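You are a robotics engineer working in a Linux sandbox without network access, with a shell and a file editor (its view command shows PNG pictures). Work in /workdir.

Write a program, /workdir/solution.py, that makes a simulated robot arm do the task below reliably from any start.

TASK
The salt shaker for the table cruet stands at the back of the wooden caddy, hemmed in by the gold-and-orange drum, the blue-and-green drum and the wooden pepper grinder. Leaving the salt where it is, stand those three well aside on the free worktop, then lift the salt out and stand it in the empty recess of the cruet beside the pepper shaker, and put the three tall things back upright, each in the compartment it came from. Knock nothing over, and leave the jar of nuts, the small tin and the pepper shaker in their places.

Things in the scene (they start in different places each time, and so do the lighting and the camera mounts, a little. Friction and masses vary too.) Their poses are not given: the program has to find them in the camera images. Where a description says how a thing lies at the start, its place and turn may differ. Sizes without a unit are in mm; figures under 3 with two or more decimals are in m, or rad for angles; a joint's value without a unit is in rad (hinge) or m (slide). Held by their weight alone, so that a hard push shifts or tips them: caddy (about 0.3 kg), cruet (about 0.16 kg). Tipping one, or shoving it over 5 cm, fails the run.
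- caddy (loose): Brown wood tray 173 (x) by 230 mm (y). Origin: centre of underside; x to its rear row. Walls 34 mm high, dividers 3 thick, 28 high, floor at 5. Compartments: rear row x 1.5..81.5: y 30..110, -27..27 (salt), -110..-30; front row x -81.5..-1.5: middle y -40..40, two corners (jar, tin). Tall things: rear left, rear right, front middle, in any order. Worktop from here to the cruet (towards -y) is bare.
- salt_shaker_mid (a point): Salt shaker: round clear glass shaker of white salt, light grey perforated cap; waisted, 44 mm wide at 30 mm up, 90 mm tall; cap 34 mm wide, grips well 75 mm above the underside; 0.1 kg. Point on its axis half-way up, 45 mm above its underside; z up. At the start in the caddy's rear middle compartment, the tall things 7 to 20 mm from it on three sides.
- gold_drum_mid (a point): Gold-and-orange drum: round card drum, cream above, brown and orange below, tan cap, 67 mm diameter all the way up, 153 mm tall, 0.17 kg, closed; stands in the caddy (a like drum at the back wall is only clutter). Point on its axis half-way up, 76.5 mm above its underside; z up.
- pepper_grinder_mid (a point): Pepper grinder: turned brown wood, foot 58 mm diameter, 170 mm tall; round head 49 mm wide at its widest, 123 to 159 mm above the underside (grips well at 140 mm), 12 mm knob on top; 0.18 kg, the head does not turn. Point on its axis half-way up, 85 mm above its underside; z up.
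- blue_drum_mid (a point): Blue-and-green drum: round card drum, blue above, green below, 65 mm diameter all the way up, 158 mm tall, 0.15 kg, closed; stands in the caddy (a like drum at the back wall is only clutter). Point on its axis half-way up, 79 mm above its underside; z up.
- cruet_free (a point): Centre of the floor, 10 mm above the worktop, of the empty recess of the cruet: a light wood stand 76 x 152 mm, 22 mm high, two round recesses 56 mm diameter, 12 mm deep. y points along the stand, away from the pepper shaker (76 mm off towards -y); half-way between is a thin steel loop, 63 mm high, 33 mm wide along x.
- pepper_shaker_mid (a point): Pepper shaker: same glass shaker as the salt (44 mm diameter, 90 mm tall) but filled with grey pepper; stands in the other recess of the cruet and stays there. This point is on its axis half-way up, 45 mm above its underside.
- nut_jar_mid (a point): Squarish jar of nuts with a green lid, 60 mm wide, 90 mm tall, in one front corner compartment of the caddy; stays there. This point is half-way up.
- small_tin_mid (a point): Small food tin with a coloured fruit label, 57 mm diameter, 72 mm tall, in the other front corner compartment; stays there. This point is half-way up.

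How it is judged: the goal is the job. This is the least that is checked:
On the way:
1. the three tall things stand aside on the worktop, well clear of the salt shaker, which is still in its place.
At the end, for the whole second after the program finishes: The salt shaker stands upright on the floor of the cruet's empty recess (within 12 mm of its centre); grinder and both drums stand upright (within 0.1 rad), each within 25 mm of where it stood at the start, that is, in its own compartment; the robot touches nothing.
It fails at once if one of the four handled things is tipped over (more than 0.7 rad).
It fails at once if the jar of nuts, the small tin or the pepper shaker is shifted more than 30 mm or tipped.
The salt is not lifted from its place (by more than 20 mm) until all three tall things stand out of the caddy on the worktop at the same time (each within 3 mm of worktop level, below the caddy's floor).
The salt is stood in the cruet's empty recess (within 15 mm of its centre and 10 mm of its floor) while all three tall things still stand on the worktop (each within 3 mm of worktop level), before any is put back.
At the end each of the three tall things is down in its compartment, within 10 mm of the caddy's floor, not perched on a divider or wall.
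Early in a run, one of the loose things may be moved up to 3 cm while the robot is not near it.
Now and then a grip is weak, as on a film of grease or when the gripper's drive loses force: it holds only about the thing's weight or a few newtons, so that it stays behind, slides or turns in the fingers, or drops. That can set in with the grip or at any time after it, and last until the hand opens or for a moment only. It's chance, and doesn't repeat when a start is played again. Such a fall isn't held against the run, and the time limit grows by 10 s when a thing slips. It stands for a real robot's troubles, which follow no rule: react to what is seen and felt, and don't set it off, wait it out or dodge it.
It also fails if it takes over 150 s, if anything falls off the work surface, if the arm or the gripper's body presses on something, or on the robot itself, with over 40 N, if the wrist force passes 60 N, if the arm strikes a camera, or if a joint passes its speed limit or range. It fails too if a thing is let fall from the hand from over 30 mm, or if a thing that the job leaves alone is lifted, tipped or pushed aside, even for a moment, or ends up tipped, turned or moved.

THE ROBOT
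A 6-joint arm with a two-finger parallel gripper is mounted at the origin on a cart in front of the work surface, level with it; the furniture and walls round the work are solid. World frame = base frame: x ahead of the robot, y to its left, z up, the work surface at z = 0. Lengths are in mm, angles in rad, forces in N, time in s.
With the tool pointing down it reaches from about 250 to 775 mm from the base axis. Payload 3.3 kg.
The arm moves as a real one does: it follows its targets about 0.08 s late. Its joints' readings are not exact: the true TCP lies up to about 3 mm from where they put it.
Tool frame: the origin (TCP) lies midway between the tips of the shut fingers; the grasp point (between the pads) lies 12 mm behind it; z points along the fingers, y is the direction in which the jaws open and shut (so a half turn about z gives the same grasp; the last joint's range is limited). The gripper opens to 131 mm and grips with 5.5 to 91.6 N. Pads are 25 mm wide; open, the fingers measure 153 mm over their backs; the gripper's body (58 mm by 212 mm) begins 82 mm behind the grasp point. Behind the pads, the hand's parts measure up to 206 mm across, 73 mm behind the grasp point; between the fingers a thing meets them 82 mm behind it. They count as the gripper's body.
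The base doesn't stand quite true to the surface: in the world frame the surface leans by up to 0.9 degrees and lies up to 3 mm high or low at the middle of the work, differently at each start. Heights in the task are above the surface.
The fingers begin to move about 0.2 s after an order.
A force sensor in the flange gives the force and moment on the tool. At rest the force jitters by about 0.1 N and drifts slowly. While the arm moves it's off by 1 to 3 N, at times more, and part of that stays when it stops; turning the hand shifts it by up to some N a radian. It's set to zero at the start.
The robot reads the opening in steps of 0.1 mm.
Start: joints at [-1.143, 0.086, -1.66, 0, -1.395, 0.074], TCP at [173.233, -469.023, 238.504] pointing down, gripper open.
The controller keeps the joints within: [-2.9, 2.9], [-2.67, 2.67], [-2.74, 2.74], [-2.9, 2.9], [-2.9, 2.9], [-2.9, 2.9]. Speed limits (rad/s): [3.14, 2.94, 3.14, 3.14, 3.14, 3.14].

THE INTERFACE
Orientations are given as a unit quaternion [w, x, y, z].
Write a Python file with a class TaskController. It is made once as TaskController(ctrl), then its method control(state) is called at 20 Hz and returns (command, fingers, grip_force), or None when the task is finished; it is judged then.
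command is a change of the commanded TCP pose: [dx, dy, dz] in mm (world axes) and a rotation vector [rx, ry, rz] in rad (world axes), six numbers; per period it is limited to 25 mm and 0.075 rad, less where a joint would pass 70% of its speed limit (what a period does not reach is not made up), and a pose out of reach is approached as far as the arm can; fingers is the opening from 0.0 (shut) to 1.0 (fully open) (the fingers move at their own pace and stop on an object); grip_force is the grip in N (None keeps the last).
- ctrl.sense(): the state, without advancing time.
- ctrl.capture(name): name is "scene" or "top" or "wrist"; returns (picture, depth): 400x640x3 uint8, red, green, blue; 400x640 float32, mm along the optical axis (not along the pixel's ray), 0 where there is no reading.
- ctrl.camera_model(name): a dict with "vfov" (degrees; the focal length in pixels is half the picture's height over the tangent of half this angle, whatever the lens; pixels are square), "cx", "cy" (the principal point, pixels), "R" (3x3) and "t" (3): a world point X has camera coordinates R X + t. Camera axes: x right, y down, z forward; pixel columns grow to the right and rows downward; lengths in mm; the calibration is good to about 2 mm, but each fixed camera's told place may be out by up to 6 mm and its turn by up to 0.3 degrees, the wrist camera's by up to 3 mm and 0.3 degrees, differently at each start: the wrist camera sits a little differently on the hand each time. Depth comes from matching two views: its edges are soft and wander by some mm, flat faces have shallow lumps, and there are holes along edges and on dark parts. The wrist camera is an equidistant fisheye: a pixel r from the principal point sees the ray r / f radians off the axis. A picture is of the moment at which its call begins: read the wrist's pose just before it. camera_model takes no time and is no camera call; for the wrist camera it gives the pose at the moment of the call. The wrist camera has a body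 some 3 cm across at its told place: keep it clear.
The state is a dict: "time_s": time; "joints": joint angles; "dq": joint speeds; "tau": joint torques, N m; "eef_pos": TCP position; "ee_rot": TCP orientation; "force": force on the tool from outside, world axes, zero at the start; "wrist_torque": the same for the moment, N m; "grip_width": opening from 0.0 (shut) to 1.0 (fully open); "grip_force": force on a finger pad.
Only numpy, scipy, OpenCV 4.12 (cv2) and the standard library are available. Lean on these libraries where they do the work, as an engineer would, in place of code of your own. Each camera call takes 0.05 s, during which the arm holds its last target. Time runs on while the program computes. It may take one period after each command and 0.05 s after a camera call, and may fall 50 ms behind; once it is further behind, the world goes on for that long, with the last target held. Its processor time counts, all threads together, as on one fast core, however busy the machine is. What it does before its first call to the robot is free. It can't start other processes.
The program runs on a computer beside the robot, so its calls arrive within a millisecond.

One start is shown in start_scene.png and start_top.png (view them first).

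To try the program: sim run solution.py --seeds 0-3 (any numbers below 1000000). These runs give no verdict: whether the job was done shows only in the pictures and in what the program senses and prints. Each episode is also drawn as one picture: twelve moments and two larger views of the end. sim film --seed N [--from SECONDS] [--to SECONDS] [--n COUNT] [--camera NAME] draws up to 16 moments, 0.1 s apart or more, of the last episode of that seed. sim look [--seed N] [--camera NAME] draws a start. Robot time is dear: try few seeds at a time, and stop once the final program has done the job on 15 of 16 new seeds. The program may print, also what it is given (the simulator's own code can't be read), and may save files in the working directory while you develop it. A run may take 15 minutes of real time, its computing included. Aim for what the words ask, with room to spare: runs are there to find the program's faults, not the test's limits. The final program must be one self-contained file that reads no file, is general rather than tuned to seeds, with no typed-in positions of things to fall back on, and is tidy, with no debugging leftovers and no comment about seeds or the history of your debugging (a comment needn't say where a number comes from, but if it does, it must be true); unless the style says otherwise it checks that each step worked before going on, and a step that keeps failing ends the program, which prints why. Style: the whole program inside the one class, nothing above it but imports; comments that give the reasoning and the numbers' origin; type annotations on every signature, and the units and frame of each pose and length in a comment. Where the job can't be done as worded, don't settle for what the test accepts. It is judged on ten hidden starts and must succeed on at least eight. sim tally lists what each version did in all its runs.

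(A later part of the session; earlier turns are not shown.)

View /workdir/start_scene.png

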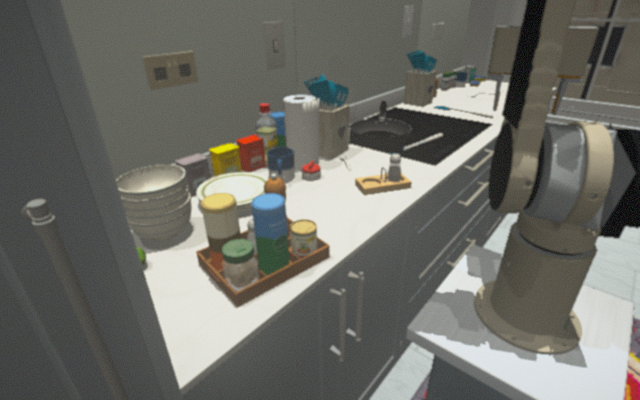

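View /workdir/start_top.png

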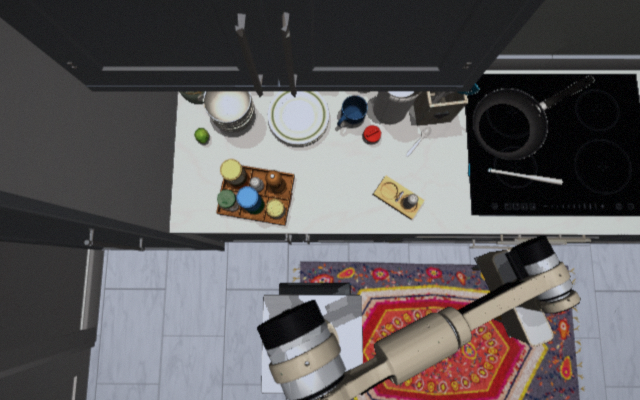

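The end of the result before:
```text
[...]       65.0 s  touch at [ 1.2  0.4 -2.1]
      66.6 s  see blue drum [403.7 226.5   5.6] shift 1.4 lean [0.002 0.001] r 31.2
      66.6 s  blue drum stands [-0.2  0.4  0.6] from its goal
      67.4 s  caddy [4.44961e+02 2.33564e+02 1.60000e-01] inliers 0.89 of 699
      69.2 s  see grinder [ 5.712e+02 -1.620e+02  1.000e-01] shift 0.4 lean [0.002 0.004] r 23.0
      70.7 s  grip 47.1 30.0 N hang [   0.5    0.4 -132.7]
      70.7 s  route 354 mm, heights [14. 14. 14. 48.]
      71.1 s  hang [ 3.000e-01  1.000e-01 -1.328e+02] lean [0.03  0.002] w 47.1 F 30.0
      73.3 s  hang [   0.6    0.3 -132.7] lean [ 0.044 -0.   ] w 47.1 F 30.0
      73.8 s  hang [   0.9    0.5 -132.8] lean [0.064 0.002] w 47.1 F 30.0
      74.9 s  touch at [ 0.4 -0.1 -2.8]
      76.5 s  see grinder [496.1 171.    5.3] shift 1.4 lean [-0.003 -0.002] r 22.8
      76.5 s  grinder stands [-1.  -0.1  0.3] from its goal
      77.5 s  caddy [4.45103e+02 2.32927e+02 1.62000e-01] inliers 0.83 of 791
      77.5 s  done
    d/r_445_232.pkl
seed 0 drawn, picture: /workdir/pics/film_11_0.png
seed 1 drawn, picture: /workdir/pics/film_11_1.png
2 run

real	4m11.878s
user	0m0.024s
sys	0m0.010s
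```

View /workdir/pics/film_11_1.png

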